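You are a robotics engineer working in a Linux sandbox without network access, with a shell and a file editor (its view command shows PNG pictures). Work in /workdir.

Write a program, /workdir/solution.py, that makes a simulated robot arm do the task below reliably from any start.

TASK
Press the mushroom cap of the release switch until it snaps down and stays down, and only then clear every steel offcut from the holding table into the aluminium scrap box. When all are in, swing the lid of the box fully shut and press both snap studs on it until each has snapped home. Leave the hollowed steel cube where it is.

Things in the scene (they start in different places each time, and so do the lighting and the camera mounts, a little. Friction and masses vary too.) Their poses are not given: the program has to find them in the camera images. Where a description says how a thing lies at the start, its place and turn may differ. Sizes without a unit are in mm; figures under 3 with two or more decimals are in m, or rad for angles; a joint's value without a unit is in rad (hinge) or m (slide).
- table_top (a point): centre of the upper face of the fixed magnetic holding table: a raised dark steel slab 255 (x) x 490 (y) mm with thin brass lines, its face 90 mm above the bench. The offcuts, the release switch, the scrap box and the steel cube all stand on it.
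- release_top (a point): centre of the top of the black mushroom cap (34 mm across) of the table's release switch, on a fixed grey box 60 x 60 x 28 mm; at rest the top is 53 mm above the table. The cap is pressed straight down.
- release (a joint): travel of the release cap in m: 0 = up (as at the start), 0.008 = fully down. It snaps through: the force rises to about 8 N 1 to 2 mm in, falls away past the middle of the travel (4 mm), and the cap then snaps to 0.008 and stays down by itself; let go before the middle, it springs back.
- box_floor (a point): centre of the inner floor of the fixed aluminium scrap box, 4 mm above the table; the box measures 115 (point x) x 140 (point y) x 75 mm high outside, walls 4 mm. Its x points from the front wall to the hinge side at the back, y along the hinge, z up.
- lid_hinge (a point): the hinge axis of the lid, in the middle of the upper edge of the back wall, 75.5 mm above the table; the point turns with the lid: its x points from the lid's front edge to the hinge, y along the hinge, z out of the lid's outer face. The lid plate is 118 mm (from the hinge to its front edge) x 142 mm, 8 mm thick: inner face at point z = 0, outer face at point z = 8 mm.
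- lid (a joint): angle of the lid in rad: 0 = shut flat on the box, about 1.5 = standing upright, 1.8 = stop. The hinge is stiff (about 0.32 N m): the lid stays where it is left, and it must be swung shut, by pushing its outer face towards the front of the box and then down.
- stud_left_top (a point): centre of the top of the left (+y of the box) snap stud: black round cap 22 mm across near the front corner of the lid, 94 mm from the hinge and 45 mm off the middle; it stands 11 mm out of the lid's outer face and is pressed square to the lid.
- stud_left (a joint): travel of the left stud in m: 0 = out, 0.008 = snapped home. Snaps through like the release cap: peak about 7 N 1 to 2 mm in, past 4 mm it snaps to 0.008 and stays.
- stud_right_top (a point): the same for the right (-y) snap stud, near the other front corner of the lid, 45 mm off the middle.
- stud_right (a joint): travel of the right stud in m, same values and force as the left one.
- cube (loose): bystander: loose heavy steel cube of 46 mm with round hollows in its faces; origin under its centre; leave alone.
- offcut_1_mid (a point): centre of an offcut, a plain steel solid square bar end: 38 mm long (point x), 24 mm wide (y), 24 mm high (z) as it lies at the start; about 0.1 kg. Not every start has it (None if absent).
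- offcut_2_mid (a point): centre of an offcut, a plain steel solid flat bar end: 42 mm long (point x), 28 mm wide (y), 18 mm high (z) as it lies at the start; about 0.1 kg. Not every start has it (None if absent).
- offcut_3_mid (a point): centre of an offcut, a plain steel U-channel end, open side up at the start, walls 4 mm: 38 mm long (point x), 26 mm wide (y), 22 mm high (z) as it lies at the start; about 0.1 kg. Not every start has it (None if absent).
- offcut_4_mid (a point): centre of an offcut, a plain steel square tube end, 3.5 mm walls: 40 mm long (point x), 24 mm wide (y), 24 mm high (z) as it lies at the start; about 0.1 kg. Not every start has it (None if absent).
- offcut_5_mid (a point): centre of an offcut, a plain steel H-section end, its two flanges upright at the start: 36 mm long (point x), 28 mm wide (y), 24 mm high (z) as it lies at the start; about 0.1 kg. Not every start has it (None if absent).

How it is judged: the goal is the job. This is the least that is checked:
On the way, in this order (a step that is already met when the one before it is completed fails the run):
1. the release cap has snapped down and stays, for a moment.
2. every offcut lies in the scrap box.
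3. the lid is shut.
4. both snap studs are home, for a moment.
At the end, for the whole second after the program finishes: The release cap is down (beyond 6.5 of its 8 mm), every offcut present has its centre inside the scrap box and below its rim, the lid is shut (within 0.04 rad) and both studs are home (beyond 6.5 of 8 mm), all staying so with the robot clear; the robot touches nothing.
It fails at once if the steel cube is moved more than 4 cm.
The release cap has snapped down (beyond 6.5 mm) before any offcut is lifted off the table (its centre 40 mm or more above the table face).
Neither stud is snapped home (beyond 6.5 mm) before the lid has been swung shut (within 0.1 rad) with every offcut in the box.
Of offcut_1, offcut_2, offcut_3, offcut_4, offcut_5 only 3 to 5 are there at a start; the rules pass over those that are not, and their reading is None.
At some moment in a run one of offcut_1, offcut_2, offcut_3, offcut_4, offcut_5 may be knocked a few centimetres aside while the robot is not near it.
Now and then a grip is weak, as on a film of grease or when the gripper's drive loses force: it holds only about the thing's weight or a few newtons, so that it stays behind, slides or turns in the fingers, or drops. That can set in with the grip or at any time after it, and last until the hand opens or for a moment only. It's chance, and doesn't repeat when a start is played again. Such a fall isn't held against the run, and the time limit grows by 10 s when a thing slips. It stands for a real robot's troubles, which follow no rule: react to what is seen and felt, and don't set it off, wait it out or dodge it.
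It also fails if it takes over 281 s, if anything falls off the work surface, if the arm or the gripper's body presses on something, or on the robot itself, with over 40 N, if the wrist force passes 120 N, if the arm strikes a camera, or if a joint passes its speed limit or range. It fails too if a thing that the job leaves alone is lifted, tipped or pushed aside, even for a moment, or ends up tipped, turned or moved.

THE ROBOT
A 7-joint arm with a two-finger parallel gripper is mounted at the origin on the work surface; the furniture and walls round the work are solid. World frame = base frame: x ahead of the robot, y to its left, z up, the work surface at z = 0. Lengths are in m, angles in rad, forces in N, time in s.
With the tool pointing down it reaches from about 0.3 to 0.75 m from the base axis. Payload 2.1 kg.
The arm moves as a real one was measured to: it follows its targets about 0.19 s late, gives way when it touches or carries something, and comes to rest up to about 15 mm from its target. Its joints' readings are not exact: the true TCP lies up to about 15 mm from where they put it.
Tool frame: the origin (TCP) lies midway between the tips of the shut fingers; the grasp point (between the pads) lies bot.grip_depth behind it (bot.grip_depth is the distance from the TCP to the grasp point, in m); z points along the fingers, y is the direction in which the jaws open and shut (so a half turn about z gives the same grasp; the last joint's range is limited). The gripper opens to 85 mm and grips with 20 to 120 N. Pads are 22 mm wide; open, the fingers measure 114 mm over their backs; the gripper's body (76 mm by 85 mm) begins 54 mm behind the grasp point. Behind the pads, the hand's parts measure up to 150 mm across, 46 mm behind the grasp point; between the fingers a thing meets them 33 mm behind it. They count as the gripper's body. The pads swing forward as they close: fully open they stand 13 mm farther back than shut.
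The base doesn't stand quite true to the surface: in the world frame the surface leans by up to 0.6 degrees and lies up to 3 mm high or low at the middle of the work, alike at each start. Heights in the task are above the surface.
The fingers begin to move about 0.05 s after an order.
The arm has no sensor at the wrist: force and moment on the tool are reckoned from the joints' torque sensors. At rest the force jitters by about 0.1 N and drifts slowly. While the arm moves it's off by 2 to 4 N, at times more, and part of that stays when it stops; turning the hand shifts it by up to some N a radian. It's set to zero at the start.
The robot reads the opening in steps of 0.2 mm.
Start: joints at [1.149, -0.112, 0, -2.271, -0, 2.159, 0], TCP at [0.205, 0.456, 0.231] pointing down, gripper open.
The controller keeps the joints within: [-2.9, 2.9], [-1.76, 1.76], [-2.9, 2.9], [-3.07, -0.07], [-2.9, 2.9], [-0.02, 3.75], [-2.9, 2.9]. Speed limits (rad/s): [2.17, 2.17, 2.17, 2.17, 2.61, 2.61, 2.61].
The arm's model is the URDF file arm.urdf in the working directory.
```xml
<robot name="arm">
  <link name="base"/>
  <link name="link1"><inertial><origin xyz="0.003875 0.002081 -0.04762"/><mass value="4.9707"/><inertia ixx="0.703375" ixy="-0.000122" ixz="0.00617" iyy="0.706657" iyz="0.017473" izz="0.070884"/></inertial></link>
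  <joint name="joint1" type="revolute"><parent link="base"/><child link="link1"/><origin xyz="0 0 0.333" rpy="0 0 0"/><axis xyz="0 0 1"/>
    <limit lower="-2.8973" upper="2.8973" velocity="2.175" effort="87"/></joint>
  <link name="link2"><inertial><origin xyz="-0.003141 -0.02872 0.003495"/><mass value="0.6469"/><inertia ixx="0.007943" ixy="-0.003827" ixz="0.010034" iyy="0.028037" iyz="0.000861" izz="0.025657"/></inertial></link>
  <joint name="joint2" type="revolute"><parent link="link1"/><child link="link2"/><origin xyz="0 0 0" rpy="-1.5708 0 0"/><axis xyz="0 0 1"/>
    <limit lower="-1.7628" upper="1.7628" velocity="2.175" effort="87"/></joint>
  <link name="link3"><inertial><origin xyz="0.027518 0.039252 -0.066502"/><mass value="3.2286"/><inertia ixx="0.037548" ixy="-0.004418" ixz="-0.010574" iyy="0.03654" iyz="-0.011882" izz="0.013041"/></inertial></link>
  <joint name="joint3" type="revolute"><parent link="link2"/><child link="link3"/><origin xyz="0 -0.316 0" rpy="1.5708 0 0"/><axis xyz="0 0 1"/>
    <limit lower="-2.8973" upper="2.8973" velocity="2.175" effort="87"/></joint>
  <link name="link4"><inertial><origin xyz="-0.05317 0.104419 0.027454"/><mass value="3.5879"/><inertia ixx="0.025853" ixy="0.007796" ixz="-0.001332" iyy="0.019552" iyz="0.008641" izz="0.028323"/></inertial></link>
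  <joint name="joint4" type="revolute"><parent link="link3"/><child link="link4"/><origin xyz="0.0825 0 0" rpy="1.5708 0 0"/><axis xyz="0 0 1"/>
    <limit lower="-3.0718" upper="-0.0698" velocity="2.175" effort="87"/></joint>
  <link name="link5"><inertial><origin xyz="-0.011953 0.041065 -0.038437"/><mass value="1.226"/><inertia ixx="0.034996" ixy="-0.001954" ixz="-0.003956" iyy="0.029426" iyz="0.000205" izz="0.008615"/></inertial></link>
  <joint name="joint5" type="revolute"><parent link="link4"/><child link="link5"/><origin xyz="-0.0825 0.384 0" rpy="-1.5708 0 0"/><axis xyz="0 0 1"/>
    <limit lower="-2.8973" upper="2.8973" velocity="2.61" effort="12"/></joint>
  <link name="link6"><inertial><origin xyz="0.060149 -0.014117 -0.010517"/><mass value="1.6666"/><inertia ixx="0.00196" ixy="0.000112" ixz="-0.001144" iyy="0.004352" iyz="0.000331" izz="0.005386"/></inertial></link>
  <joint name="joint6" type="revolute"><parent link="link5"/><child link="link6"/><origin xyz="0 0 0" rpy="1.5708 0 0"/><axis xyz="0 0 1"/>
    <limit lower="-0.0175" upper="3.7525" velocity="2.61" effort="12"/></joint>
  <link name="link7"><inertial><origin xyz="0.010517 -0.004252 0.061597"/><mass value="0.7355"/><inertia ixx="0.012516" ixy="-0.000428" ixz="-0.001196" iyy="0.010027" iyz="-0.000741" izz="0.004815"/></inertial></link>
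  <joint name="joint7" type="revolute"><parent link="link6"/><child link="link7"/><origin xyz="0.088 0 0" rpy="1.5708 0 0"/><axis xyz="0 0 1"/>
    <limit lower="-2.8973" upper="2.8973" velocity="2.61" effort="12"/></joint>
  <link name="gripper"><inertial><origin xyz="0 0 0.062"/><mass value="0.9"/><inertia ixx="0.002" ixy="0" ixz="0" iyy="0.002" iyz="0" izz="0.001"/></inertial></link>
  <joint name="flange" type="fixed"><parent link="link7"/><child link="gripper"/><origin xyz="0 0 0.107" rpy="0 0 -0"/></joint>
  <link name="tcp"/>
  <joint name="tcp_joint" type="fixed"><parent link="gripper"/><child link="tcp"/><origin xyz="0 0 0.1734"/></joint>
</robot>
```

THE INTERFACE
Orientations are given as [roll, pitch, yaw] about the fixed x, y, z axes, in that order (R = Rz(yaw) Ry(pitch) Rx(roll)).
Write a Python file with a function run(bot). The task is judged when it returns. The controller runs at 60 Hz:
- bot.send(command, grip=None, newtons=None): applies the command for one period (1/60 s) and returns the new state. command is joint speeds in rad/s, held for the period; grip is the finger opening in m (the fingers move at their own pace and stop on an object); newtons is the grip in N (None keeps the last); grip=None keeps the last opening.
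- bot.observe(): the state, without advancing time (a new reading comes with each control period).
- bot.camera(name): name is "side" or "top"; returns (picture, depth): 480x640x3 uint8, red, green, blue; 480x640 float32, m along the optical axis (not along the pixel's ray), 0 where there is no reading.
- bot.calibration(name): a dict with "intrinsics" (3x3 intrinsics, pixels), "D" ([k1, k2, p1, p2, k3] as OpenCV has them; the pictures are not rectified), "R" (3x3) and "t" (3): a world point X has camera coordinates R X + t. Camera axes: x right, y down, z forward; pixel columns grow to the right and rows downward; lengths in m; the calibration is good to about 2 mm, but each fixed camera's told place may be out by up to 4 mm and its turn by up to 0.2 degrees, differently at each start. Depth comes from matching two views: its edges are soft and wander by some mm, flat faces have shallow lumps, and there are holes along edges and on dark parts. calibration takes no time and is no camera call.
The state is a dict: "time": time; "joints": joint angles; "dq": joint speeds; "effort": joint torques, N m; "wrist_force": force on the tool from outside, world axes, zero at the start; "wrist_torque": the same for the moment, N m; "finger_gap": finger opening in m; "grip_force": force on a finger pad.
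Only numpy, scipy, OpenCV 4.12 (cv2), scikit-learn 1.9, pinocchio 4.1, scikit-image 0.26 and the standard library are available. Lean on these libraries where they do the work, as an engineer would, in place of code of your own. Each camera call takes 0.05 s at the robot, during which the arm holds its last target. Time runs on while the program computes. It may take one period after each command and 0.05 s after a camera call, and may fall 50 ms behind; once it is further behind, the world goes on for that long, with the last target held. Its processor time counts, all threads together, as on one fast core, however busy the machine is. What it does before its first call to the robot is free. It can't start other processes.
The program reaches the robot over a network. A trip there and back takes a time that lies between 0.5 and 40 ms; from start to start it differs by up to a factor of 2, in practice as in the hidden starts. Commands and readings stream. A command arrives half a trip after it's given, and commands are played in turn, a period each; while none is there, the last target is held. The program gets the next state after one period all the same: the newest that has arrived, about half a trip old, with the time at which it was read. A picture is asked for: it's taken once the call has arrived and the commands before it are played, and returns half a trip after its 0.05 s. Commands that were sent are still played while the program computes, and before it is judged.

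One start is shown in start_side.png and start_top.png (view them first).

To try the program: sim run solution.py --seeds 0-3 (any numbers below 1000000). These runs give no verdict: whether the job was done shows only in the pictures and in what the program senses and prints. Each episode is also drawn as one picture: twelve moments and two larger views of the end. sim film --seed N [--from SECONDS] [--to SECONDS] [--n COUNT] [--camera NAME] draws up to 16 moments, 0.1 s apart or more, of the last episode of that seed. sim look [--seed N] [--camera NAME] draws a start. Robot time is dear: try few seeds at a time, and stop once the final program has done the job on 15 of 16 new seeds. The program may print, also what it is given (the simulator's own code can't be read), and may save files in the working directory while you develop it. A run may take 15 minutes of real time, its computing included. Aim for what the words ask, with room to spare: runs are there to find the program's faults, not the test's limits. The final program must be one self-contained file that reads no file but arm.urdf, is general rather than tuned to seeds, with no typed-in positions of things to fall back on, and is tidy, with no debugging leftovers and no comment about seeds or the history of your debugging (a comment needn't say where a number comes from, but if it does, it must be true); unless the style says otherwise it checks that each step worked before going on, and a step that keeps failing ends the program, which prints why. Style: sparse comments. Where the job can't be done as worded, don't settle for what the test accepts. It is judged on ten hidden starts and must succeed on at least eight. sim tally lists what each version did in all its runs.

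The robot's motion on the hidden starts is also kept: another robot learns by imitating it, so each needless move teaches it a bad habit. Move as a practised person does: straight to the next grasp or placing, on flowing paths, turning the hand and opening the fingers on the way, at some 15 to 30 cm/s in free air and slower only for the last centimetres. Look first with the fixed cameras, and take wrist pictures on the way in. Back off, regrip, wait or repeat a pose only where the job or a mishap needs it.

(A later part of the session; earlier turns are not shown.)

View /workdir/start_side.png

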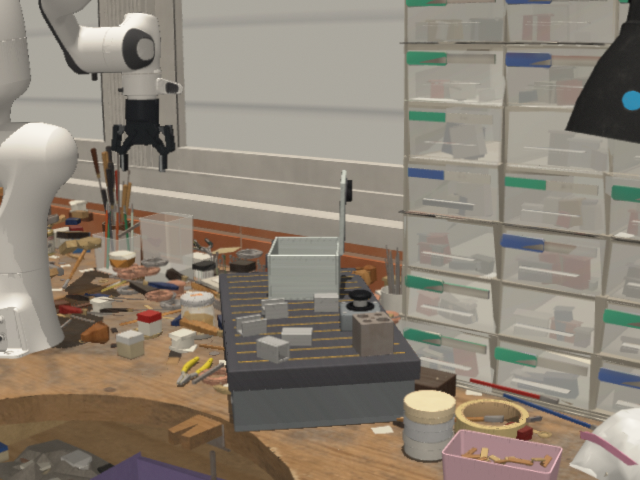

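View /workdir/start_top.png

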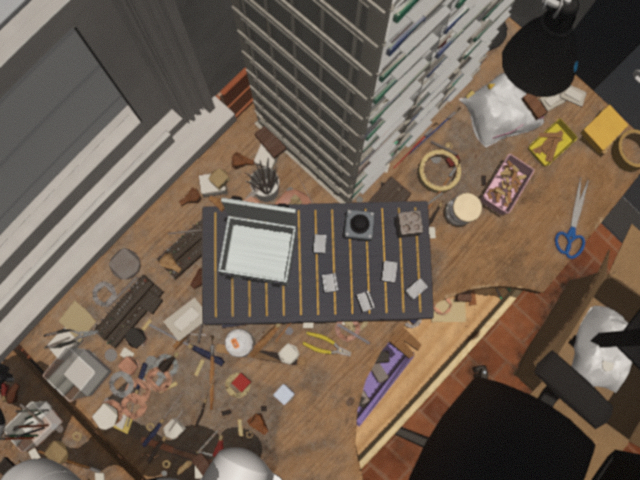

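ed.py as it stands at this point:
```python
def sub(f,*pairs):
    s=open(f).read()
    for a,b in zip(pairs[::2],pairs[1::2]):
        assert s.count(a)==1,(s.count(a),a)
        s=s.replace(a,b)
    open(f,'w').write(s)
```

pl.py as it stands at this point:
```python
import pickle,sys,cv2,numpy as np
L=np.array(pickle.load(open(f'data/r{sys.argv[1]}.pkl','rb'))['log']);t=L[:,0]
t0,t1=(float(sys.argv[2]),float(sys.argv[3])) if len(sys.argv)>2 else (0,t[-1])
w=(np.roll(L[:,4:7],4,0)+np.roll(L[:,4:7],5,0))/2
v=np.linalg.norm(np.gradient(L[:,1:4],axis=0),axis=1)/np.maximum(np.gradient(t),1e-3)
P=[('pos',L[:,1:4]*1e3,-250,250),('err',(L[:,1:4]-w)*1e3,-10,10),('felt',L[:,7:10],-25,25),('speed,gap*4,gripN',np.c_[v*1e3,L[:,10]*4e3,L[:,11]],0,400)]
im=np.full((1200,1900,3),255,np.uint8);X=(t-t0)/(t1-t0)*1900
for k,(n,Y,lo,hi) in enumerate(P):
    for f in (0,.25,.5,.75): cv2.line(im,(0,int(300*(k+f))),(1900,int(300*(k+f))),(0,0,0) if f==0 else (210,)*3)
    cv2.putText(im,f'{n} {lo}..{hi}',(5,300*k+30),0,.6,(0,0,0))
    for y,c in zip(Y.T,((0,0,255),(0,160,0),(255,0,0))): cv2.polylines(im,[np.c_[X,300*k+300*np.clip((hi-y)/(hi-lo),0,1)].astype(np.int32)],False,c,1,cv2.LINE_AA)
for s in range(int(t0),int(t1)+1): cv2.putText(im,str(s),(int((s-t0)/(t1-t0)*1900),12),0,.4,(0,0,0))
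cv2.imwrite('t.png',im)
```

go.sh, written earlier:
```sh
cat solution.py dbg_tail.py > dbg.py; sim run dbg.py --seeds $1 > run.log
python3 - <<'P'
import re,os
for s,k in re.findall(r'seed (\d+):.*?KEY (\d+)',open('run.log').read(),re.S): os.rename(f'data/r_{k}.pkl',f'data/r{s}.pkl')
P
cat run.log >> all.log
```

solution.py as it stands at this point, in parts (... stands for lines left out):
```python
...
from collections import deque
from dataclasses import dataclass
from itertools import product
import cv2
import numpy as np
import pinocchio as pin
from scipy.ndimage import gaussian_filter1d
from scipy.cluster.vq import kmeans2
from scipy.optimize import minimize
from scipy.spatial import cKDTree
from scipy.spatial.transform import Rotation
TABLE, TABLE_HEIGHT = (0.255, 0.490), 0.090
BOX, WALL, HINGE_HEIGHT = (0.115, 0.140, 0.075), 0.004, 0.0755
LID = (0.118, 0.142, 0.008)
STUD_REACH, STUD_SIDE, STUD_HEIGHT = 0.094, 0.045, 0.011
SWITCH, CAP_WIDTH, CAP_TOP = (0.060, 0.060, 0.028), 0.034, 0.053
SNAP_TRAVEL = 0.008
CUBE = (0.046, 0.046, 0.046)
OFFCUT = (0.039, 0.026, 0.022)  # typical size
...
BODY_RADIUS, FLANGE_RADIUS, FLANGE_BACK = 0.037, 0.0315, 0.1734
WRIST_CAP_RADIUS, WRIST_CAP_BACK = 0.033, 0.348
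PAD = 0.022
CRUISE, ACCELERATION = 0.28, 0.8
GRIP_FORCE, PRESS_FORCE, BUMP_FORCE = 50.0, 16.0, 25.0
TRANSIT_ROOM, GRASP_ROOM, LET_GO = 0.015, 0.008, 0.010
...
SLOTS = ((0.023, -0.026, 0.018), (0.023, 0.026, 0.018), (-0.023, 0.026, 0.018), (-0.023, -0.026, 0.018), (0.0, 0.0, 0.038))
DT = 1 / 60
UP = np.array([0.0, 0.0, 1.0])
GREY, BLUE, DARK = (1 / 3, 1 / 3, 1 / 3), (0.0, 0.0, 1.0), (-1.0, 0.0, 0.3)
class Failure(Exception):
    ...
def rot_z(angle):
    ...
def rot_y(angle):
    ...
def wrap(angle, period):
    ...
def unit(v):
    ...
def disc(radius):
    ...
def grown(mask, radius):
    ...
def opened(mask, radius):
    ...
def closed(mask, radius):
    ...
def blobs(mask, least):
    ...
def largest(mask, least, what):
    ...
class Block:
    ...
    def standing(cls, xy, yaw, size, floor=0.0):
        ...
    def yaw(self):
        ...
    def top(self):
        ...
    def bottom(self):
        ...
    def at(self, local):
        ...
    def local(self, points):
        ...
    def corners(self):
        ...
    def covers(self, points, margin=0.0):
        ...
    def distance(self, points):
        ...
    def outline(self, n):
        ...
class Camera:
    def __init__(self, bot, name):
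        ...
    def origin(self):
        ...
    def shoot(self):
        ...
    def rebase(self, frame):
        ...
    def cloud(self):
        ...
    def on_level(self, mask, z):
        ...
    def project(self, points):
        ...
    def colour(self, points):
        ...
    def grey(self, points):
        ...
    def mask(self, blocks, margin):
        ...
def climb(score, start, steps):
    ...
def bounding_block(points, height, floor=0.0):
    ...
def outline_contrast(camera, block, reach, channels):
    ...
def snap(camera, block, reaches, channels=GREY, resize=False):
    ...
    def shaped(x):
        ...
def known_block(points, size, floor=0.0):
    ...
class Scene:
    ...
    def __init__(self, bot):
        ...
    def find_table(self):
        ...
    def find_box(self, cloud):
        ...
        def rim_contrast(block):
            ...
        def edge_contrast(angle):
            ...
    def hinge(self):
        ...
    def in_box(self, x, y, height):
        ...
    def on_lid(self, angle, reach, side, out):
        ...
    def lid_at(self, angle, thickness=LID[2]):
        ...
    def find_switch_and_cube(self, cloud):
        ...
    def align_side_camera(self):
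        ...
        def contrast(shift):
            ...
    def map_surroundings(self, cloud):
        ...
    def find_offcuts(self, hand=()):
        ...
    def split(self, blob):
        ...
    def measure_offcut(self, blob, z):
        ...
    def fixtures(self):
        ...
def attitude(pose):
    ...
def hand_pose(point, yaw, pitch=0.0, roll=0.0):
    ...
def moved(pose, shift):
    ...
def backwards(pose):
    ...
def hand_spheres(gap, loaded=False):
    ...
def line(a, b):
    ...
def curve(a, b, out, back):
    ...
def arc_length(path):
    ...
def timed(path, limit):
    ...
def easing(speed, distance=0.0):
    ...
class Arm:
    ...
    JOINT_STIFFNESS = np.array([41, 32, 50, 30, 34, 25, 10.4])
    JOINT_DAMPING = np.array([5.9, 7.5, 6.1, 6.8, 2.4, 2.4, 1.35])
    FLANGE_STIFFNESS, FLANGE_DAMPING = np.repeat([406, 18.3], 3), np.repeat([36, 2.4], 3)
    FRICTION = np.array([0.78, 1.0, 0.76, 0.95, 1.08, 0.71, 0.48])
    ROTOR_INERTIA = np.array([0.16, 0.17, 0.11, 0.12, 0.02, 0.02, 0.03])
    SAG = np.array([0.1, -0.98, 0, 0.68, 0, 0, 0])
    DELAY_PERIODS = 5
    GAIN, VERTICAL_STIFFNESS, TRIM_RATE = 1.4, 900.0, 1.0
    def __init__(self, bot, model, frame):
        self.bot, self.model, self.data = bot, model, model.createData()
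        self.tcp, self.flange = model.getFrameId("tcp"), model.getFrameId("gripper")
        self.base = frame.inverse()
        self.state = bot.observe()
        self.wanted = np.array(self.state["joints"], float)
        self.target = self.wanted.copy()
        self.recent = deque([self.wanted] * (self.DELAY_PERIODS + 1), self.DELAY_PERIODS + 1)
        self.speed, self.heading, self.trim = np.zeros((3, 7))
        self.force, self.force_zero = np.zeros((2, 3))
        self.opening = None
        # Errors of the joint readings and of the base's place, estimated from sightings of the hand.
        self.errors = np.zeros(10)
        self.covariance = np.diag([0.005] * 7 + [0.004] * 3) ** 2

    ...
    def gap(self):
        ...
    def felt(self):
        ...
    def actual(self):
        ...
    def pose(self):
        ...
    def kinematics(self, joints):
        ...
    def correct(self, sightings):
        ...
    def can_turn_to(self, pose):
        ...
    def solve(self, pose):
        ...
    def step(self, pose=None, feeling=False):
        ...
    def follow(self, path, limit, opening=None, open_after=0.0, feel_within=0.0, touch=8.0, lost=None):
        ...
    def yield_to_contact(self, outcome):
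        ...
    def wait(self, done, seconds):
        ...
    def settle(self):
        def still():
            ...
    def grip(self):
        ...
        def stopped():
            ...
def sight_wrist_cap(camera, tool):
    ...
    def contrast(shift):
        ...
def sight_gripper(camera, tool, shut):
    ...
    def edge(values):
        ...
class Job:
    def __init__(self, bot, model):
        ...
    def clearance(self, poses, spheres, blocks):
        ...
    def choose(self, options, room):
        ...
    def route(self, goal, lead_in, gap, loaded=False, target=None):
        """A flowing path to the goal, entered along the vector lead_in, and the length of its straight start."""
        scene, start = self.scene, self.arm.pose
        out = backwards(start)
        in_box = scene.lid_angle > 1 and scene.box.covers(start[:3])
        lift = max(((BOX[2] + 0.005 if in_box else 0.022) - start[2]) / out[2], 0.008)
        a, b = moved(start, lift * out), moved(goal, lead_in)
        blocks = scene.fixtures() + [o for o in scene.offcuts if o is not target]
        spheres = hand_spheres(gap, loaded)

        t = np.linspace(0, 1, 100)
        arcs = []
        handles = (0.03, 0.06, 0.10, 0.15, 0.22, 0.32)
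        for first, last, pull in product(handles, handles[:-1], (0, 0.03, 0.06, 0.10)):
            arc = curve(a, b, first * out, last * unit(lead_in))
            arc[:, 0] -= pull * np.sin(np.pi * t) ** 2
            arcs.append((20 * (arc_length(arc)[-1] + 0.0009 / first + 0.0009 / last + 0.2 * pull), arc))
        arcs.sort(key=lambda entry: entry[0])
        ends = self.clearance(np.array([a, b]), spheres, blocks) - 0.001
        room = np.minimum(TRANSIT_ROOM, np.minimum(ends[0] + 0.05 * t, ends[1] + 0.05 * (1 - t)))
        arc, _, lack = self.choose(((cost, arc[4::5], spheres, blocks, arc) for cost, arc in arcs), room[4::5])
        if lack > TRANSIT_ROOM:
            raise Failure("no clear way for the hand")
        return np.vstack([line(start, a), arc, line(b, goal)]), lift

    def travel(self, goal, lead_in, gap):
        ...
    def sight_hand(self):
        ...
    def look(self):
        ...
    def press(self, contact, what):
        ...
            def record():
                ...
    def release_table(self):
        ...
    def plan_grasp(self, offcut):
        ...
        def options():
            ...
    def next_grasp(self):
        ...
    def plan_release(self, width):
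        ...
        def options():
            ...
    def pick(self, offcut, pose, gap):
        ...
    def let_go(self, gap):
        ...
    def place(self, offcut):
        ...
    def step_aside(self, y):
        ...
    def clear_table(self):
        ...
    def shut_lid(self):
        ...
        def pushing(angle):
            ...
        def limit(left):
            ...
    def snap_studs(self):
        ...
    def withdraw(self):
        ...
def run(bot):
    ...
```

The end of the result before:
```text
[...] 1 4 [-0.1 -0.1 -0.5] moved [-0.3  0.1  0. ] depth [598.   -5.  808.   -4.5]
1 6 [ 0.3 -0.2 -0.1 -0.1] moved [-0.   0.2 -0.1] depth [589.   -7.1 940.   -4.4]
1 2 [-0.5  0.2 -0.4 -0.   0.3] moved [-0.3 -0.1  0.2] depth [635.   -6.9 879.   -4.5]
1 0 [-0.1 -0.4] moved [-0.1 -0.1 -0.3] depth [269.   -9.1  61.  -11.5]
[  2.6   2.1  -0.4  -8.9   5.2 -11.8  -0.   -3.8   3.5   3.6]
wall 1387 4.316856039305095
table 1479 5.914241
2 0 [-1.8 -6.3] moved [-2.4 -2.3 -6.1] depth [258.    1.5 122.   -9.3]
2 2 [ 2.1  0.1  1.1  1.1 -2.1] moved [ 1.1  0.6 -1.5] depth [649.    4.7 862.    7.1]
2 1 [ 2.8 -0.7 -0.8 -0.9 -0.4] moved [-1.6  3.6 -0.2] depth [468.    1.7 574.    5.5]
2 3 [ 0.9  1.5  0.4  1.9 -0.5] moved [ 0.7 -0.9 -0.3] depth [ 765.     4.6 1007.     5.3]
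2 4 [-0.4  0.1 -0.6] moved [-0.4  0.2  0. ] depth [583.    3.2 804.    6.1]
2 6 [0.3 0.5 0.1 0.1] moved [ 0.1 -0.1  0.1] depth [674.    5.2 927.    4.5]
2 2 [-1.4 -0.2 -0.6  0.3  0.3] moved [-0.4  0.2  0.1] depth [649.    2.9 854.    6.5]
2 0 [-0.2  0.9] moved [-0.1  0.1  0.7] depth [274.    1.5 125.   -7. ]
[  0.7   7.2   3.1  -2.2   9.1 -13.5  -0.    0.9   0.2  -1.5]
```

```bash
cd /workdir; python3 - <<'E'
from ed import sub
sub('solution.py','[0.005] * 7 + [0.004] * 3','[0.007] * 4 + [0.011] * 3 + [0.004] * 3','0.0009 / first + 0.0009 / last','0.003 / first + 0.003 / last')
E
bash go.sh 2-9; cat > sm.py <<'E'
import re,pickle,cv2,numpy as np
t=open('run.log').read();I=[]
for b in re.split(r'(?m)^(?=seed \d+:)',t)[1:]:
    L=b.split('\n');s=int(re.match(r'seed (\d+)',b)[1]);print(L[0],L[1][L[1].find('{'):])
    print('   offcuts',re.findall(r'find_offcuts (\S+)',b),'grips',re.findall(r'grip (\S+ \d+)N',b))
    print('   ',[(m[0],m[1],m[2].split()[-1]) for m in re.findall(r'(\S+) follow (\w+) at \[(.*?)\]',b) if m[1]!='there'],re.findall(r'Stopped.*|\w*Error.*',b))
    print('   ',[re.findall(r', (-?[\d.]+)\)',c) for c in re.findall(r'correct \[(.*?)\]',b)[1:]])
    d=pickle.load(open(f'data/r{s}.pkl','rb'));im=d['shots'][-1][2][0][...,::-1].copy();uv=d['studs'][0]
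    cr=lambda im,c,w,h,z:cv2.resize(cv2.getRectSubPix(im,(w,h),tuple(map(float,c))),None,fx=z,fy=z,interpolation=cv2.INTER_CUBIC)
    a=np.vstack([np.hstack([cr(im,uv[:2].mean(0)+[25,5],100,50,3),cr(im,uv[2],60,50,3)]),cr(d['shots'][-2][2][0][...,::-1].copy(),(315,255),320,180,1.5)])
    cv2.putText(a,str(s),(5,20),0,.7,(0,0,255),2);I.append(a)
while len(I)%4:I.append(0*I[0])
cv2.imwrite('s.png',np.vstack([np.hstack(I[i:i+4]) for i in range(0,len(I),4)]))
E
python3 sm.py
```

View /workdir/s.png

```text
seed 2: ran (35.36 s, 0.43 s of it while the program computed) {'wrist_N': 21.52, 'joint_speed': 0.55}
   offcuts ['4/4', '2/4', '2/2', '2/2', '1/1', '0/0'] grips ['23.0 50', '23.0 51', '26.6 53', '25.2 49']
    [('5.42', 'touched', '45.'), ('29.71', 'touched', '84.3'), ('31.36', 'touched', '87.1'), ('33.17', 'touched', '87.3')] []
    [['3.1', '0.0', '0.6', '0.4', '-1.6'], ['1.6', '-0.3', '-0.9', '-0.4', '-0.9']]
seed 3: ran (31.14 s, 0.43 s of it while the program computed) {'wrist_N': 19.9, 'joint_speed': 0.49}
   offcuts ['3/3', '0/3', '2/2', '1/1', '0/0'] grips ['22.9 50', '22.9 51', '27.0 51']
    [('6.01', 'touched', '44.2'), ('25.41', 'touched', '83.6'), ('27.09', 'touched', '86.7'), ('28.96', 'touched', '86.4')] []
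    [['2.7', '4.5', '-1.3', '0.5', '2.4'], ['-0.3', '-1.6', '-0.2', '0.4', '-0.5']]
seed 4: ran (36.43 s, 0.47 s of it while the program computed) {'wrist_N': 21.55, 'joint_speed': 0.69}
   offcuts ['4/4', '1/4', '3/3', '1/2', '1/1', '0/0'] grips ['24.8 53', '23.0 49', '23.0 51', '26.3 49']
    [('5.58', 'touched', '46.3'), ('27.10', 'touched', '27.3'), ('30.92', 'touched', '85.6'), ('32.50', 'touched', '88.2'), ('34.25', 'touched', '88.5')] []
    [['-3.2', '3.4', '-4.5', '-4.4', '-1.8'], ['2.4', '-0.1', '-0.2', '-0.4', '-0.4']]
seed 5: ran (30.92 s, 0.28 s of it while the program computed) {'wrist_N': 19.93, 'joint_speed': 0.66}
   offcuts ['3/3', '0/3', '2/2', '1/1', '0/0'] grips ['27.0 52', '26.8 51', '22.9 51']
    [('5.74', 'touched', '46.9'), ('25.31', 'touched', '84.9'), ('26.94', 'touched', '87.8'), ('28.73', 'touched', '87.7')] []
    [['-0.8', '2.6', '-1.1', '-0.5', '-1.8'], ['2.2', '0.5', '-1.5', '-1.8', '0.2']]
seed 6: ran (30.55 s, 0.45 s of it while the program computed) {'wrist_N': 21.38, 'joint_speed': 0.69}
   offcuts ['3/3', '2/3', '2/2', '1/1', '0/0'] grips ['24.8 53', '27.0 51', '26.6 51']
    [('5.77', 'touched', '45.'), ('24.93', 'touched', '84.6'), ('26.54', 'touched', '87.5'), ('28.36', 'touched', '87.4')] []
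    [['0.5', '1.6', '-1.7', '-1.0', '1.0'], ['0.9', '-0.5', '-0.0', '-1.1', '-0.5']]
seed 7: ran (36.14 s, 0.57 s of it while the program computed) {'wrist_N': 19.95, 'joint_speed': 0.8}
   offcuts ['4/4', '2/4', '3/3', '2/2', '1/1', '0/0'] grips ['22.9 52', '27.0 49', '22.9 51', '26.5 54']
    [('5.98', 'touched', '45.8'), ('26.61', 'touched', '22.'), ('30.41', 'touched', '83.5'), ('32.11', 'touched', '86.4'), ('33.96', 'touched', '86.3')] []
    [['0.9', '1.7', '-0.3', '1.0', '-0.3'], ['0.7', '-0.2', '-0.6', '-1.7', '0.1']]
seed 8: ran (36.9 s, 0.3 s of it while the program computed) {'wrist_N': 21.46, 'joint_speed': 0.68}
   offcuts ['3/3', '2/3', '2/3', '2/2', '1/1', '0/0'] grips ['27.0 51', '24.8 52', '26.6 51', '26.8 51']
    [('5.59', 'touched', '43.9'), ('8.72', 'lost', '81.2'), ('31.11', 'touched', '83.2'), ('32.81', 'touched', '86.2'), ('34.71', 'touched', '85.9')] []
    [['-0.0', '3.7', '-3.3', '-3.1', '0.8'], ['2.0', '0.0', '0.3', '-0.6', '-0.3']]
seed 9: ran (39.44 s, 0.43 s of it while the program computed) {'wrist_N': 19.87, 'joint_speed': 0.73}
   offcuts ['5/5', '1/5', '4/4', '3/3', '2/2', '1/1', '0/0'] grips ['22.9 51', '26.8 52', '26.6 51', '24.7 52', '22.9 51']
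    [('5.99', 'touched', '43.'), ('33.70', 'touched', '83.4'), ('35.40', 'touched', '86.5'), ('37.25', 'touched', '86.')] []
    [['6.2', '-0.6', '4.4', '6.0', '-3.9'], ['1.0', '-1.2', '-1.8', '-3.6', '-1.4']]
```

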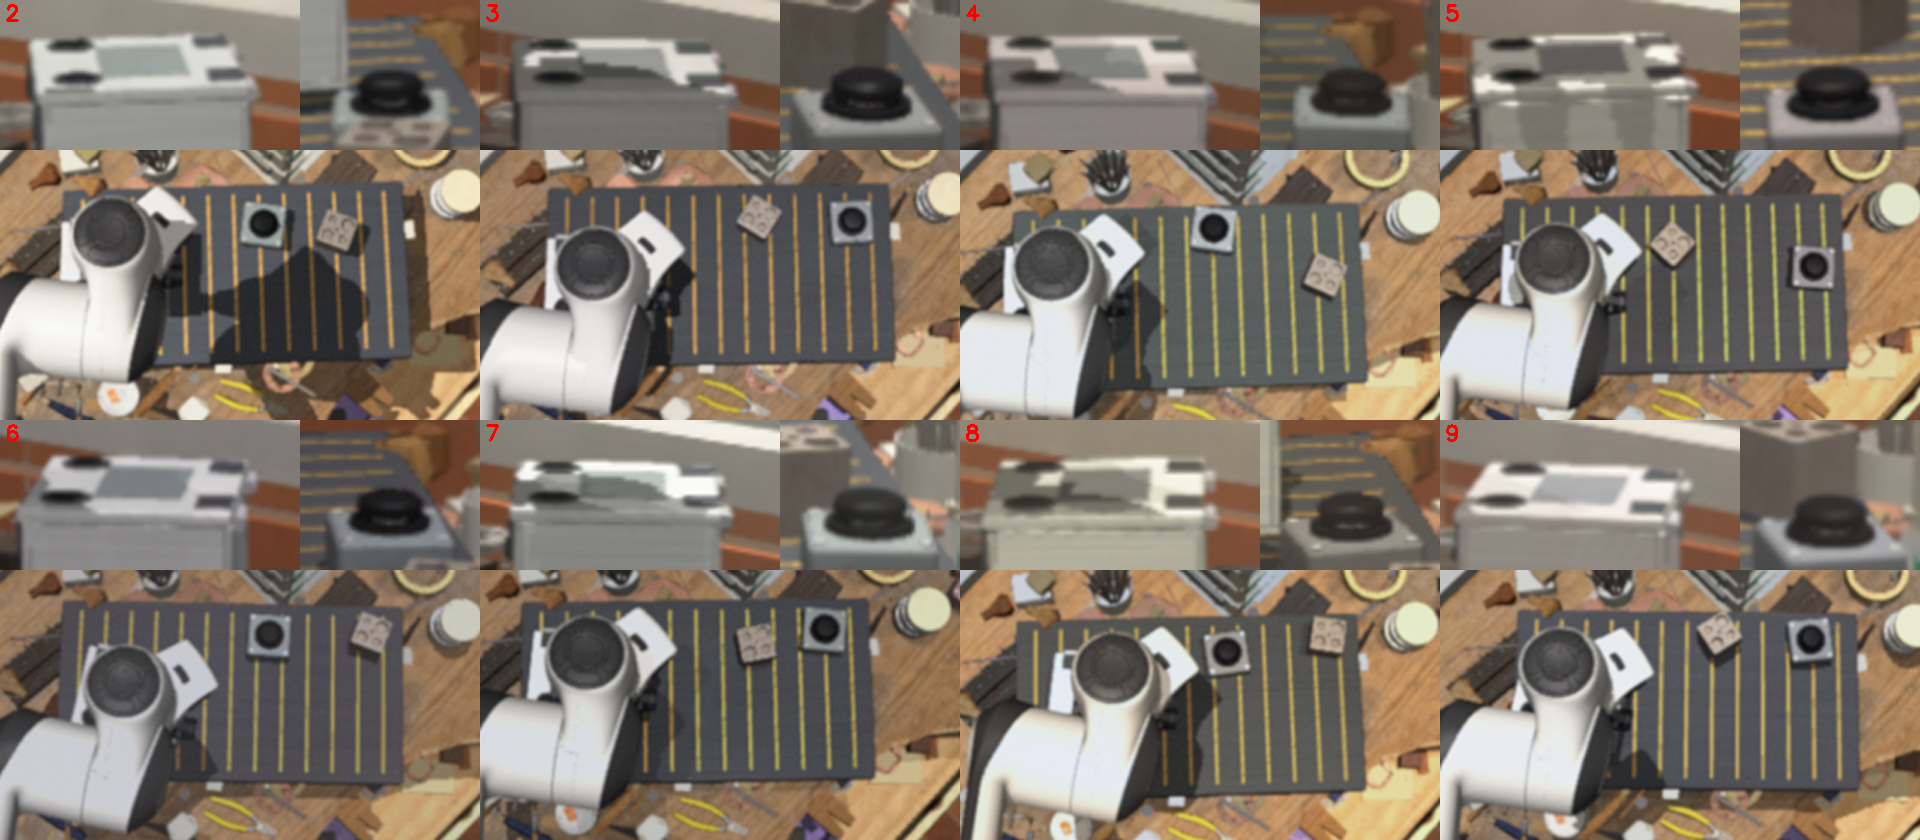

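```bash
cd /workdir; grep -E "^seed|find_off" run.log | cut -c1-170; awk '/^seed 8:/,/KEY/' run.log | sed -n 8,20p;  awk '/^seed 7:/,/KEY/' run.log | grep follow
python3 - <<'E'
import pickle,cv2,numpy as np
I=[]
for s in (2,8):
    d=pickle.load(open(f'data/r{s}.pkl','rb'));T=[x for x in d['shots'] if x[0]=='top']
    I.append(np.hstack([cv2.resize(T[i][2][0][170:340,180:460,::-1],None,fx=2.4,fy=2.4,interpolation=2) for i in (2,3,4)]))
cv2.imwrite('s.png',np.vstack(I))
for s in range(2,10):
    L=np.array(pickle.load(open(f'data/r{s}.pkl','rb'))['log']);v=abs(np.diff(L[:,12:19],axis=0))*60;print(s,v.max(0).round(2),L[v.max(1).argmax(),0],L[:,12:19].min(0).round(1),L[:,12:19].max(0).round(1))
E
python3 pl.py 8 5 16
```

View /workdir/s.png

View /workdir/t.png

```text
seed 2: ran (35.36 s, 0.43 s of it while the program computed)
     0.33 find_offcuts 4/4 [-6, -205, 42, 29, 22] [-57, -29, 42, 25, 23] [-70, -123, 39, 25, 24] [38, 44, 40, 28, 22]
     5.48 find_offcuts 2/4 [-70, -123, 38, 24, 24] [-17, -204, 28, 21, 22] [-57, -29, 42, 25, 23] [38, 44, 40, 28, 22]
    10.32 find_offcuts 2/2 [-6, -206, 43, 29, 22] [-57, -33, 42, 18, 25]
    15.13 find_offcuts 2/2 [-6, -206, 42, 29, 22] [39, 45, 41, 26, 22]
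    21.08 find_offcuts 1/1 [39, 45, 40, 25, 22]
    26.02 find_offcuts 0/0 
seed 3: ran (31.14 s, 0.43 s of it while the program computed)
     0.43 find_offcuts 3/3 [-47, -8, 36, 29, 22] [16, -2, 41, 25, 22] [-48, -199, 39, 25, 25]
     6.06 find_offcuts 0/3 [-47, -8, 36, 29, 22] [16, -2, 41, 25, 22] [-48, -199, 39, 25, 25]
    10.86 find_offcuts 2/2 [-47, -8, 37, 29, 22] [16, -2, 41, 25, 22]
    16.24 find_offcuts 1/1 [-47, -8, 36, 29, 22]
    21.76 find_offcuts 0/0 
seed 4: ran (36.43 s, 0.47 s of it while the program computed)
     0.43 find_offcuts 4/4 [62, 53, 43, 28, 22] [-33, -127, 38, 27, 22] [-53, -47, 39, 24, 25] [69, -129, 41, 25, 23]
     5.62 find_offcuts 1/4 [-33, -127, 38, 27, 22] [62, 53, 43, 28, 22] [-53, -47, 39, 24, 25] [69, -129, 41, 25, 23]
    10.28 find_offcuts 3/3 [62, 53, 43, 29, 22] [-53, -47, 38, 24, 25] [69, -129, 41, 25, 22]
    16.25 find_offcuts 1/2 [69, -129, 41, 25, 23] [62, 53, 43, 29, 22]
    22.62 find_offcuts 1/1 [62, 53, 43, 28, 22]
    27.27 find_offcuts 0/0 
seed 5: ran (30.92 s, 0.28 s of it while the program computed)
     0.33 find_offcuts 3/3 [70, -81, 42, 28, 22] [-83, -169, 37, 29, 22] [-31, 24, 41, 25, 24]
     5.79 find_offcuts 0/3 [70, -81, 42, 28, 22] [-83, -169, 37, 29, 22] [-31, 24, 41, 25, 24]
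    11.34 find_offcuts 2/2 [70, -81, 42, 28, 22] [-31, 24, 41, 25, 24]
    16.54 find_offcuts 1/1 [-31, 24, 41, 25, 25]
    21.61 find_offcuts 0/0 
seed 6: ran (30.55 s, 0.45 s of it while the program computed)
     0.49 find_offcuts 3/3 [-90, -122, 42, 28, 22] [-74, 4, 37, 29, 22] [10, -151, 38, 27, 22]
     5.82 find_offcuts 2/3 [-90, -122, 42, 28, 22] [10, -151, 38, 27, 22] [-74, 4, 37, 29, 22]
    10.23 find_offcuts 2/2 [-90, -122, 42, 28, 22] [-74, 4, 37, 29, 22]
    15.94 find_offcuts 1/1 [-90, -122, 42, 28, 22]
    21.24 find_offcuts 0/0 
seed 7: ran (36.14 s, 0.57 s of it while the program computed)
     0.51 find_offcuts 4/4 [33, -8, 42, 28, 22] [-73, -58, 36, 29, 22] [-70, -207, 40, 25, 26] [-37, -135, 38, 24, 22]
     6.08 find_offcuts 2/4 [-70, -207, 40, 25, 25] [-42, -133, 26, 24, 23] [33, -8, 42, 28, 22] [-73, -58, 36, 29, 22]
    10.48 find_offcuts 3/3 [33, -8, 42, 28, 22] [-73, -58, 36, 29, 22] [-70, -207, 40, 25, 25]
    16.11 find_offcuts 2/2 [33, -8, 42, 28, 22] [-70, -207, 40, 25, 26]
    22.12 find_offcuts 1/1 [33, -8, 42, 28, 22]
    26.77 find_offcuts 0/0 
seed 8: ran (36.9 s, 0.3 s of it while the program computed)
     0.35 find_offcuts 3/3 [-73, -6, 43, 29, 22] [-82, -114, 39, 27, 22] [-11, -162, 37, 30, 22]
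     5.64 find_offcuts 2/3 [-82, -114, 39, 27, 22] [-11, -162, 37, 29, 22] [-73, -6, 43, 29, 22]
    10.61 find_offcuts 2/3 [-82, -114, 39, 27, 22] [-12, -162, 37, 29, 22] [-73, -6, 43, 29, 22]
    16.04 find_offcuts 2/2 [-73, -6, 43, 29, 22] [-12, -162, 37, 29, 22]
    21.69 find_offcuts 1/1 [-7, -91, 37, 29, 22]
    27.36 find_offcuts 0/0 
seed 9: ran (39.44 s, 0.43 s of it while the program computed)
     0.43 find_offcuts 5/5 [-91, 0, 43, 28, 22] [-64, 44, 37, 29, 22] [-60, -87, 38, 27, 22] [14, -92, 42, 25, 23] [-55, -179, 39, 25, 24]
     6.04 find_offcuts 1/5 [-55, -179, 38, 24, 26] [-91, 0, 43, 28, 22] [-64, 44, 37, 29, 22] [-60, -87, 38, 27, 22] [14, -92, 42, 25, 23]
    10.91 find_offcuts 4/4 [-91, 1, 43, 28, 22] [-64, 44, 37, 29, 22] [-60, -87, 38, 27, 22] [14, -92, 42, 25, 23]
    15.70 find_offcuts 3/3 [-91, 1, 43, 28, 22] [-60, -87, 38, 27, 22] [14, -92, 42, 25, 22]
    20.27 find_offcuts 2/2 [-60, -87, 39, 27, 22] [14, -92, 42, 25, 22]
    25.28 find_offcuts 1/1 [14, -92, 42, 25, 22]
    30.25 find_offcuts 0/0 
seed 2 drawn, picture: /workdir/pics/film_29_2.png
seed 3 drawn, picture: /workdir/pics/film_29_3.png
seed 4 drawn, picture: /workdir/pics/film_29_4.png
seed 5 drawn, picture: /workdir/pics/film_29_5.png
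seed 6 drawn, picture: /workdir/pics/film_29_6.png
seed 7 drawn, picture: /workdir/pics/film_29_7.png
seed 8 drawn, picture: /workdir/pics/film_29_8.png
seed 9 drawn, picture: /workdir/pics/film_29_9.png
     5.59 follow touched at [ 61.2 -53.9  43.9] err [-1.4  1.7 32.3] ori [ 0.   0.  -8.6] F [-7.7  4.5 19.1] gap -0.0
     5.64 find_offcuts 2/3 [-82, -114, 39, 27, 22] [-11, -162, 37, 29, 22] [-73, -6, 43, 29, 22]
     7.66 follow there at [ -10.9 -162.3    4.6] err [-0.1  0.   0.6] ori [66.3  0.   0. ] F [ 0.8 -0.2  1. ] gap 55.4
     7.97 grip 27.0 51N err [ 0.3 -0.3  0.6] F [ 0.3 -0.5 -0. ]
     8.72 follow lost at [  -6.4 -125.3   81.2] err [ -23.8 -209.5   63.2] ori [ -7.6 -13.6   1.8] F [0.3 2.3 0.8] gap 0.0
    10.54 follow there at [-63.1  53.5 141.2] err [-1.1 -0.1  1.2] ori [0. 0. 0.] F [ 0.3 -0.1 -0.3] gap 50.0
    10.61 find_offcuts 2/3 [-82, -114, 39, 27, 22] [-12, -162, 37, 29, 22] [-73, -6, 43, 29, 22]
    12.99 follow there at [ -82.6 -113.8    4.4] err [-0.6 -0.2  0.4] ori [-80.9   0.    0. ] F [ 1.   1.1 -1.1] gap 53.3
    13.31 grip 24.8 52N err [ 0.1 -0.8  0.7] F [ 0.7 -0.1 -0.5]
    15.88 follow there at [17.8 83.5 18.5] err [ 0.5 -0.7  0.5] ori [ -7.6 -14.5  -5. ] F [ 0.3 -1.  -0. ] gap 24.8
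    16.04 find_offcuts 2/2 [-73, -6, 43, 29, 22] [-12, -162, 37, 29, 22]
    18.68 follow there at [-73.   -6.3   4.4] err [-0.  -0.1  0.4] ori [79.6  0.   0. ] F [ 1.1 -0.7 -0.8] gap 54.7
    18.99 grip 26.6 51N err [ 0.6 -0.6  0.9] F [ 0.5 -0.3  0. ]
     4.58 follow there at [  78.3 -175.7   78.1] err [0.3 0.5 0.1] ori [0. 0. 0.] F [-0.2  0.7  0.6] gap 0.0
     5.98 follow touched at [  77.5 -174.9   45.8] err [-0.5  1.3 35.8] ori [0. 0. 0.] F [-5.9  2.4 18.4] gap -0.0
     7.67 follow there at [ -42.2 -133.2    4.3] err [0.  0.2 0.3] ori [-7.9  0.   0. ] F [ 0.9 -0.2 -0.1] gap 50.0
    10.32 follow there at [ 27.3 120.4  18. ] err [ 0.  -0.5  0. ] ori [ -5.6 -14.4  -5.5] F [-0.  -0.8 -1.6] gap 22.9
    13.16 follow there at [-72.7 -57.    4.5] err [0.3 0.6 0.5] ori [63.  0.  0.] F [-0.2  0.8  0.2] gap 54.9
    15.94 follow there at [ 33.  172.6  24.2] err [ 0.5 -0.1  0.2] ori [ -5.6  12.3 -15. ] F [-0.3  0.8 -0.7] gap 27.0
    19.00 follow there at [ -70.7 -206.7    4.4] err [-0.3  0.1  0.4] ori [32.4  0.   0. ] F [-0.1 -0.1 -1.3] gap 50.9
    21.95 follow there at [-12.8 177.1  30.2] err [ 0.6 -0.1  0.2] ori [-5.6  6.8 -0.7] F [ 0.8 -0.6 -1.1] gap 22.9
    24.29 follow there at [34.8 -7.4  8.5] err [0.2 0.4 0.3] ori [  6.9   2.7 -22.8] F [-0.   1.3  0.2] gap 53.6
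    26.61 follow touched at [-16.8 124.8  22. ] err [ 1.7 -0.6  4. ] ori [ -5.6 -13.7   1.4] F [-1.9 -0.3  8.5] gap 26.5
    30.41 follow touched at [-18.  152.4  83.5] err [ 0.4  0.9 25. ] ori [-5.6  0.   0. ] F [-2.8  0.9 12.8] gap -0.0
    32.11 follow touched at [-25.7 197.1  86.4] err [-0.8 -0.3 34.9] ori [-5.6  0.   0. ] F [-7.2  0.2 20.9] gap 0.0
    33.96 follow touched at [-34.5 108.6  86.3] err [-0.8  0.7 34.8] ori [-5.6  0.   0. ] F [-7.3  1.2 24.1] gap 0.0
    34.73 follow there at [-36.2 108.9 146.4] err [-1.4  0.4  0.3] ori [-5.7  0.1  0.1] F [-0.5  0.2 -0.6] gap 0.0
2 [0.71 0.91 0.02 0.97 0.66 0.78 1.44] 9.15 [-0.7 -0.6 -0.  -2.6 -0.5  1.9 -1.3] [ 1.1  0.4  0.  -1.8  0.7  2.8  0.4]
3 [0.75 0.72 0.02 0.91 0.6  0.8  1.29] 9.725 [-0.7 -0.6 -0.  -2.7 -0.5  2.  -1.7] [ 1.1  0.4  0.  -1.7  0.7  2.8  0.9]
4 [0.7  0.73 0.02 0.97 1.27 0.76 1.81] 25.8167 [-0.7 -0.6 -0.  -2.6 -0.5  1.9 -1.4] [ 1.1  0.4  0.  -1.8  0.8  2.8  1.1]
5 [0.8  0.82 0.01 0.94 0.58 0.79 1.73] 19.875 [-0.7 -0.7 -0.  -2.6 -0.5  1.9 -2.2] [ 1.1  0.4  0.  -1.9  0.7  2.8  0.4]
6 [0.77 0.84 0.02 0.96 0.68 0.82 1.8 ] 11.225 [-0.7 -0.7 -0.  -2.7 -0.5  2.  -1.7] [ 1.1  0.3  0.  -1.9  0.7  2.8  0.5]
7 [0.74 0.83 0.02 1.14 1.99 0.8  2.09] 25.3417 [-0.8 -0.6 -0.  -2.6 -0.5  1.9 -1.6] [ 1.1  0.4  0.  -1.7  0.8  2.9  0.5]
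8 [0.71 0.67 0.02 0.97 0.52 0.77 1.77] 16.9917 [-0.6 -0.6 -0.  -2.6 -0.5  1.9 -1.8] [ 1.1  0.3  0.  -1.8  0.6  2.8  0.8]
9 [0.75 0.76 0.02 1.   0.81 0.78 1.9 ] 12.225 [-0.7 -0.6 -0.  -2.7 -0.5  1.9 -1.2] [ 1.1  0.5  0.  -1.7  0.6  2.8  0.6]
```

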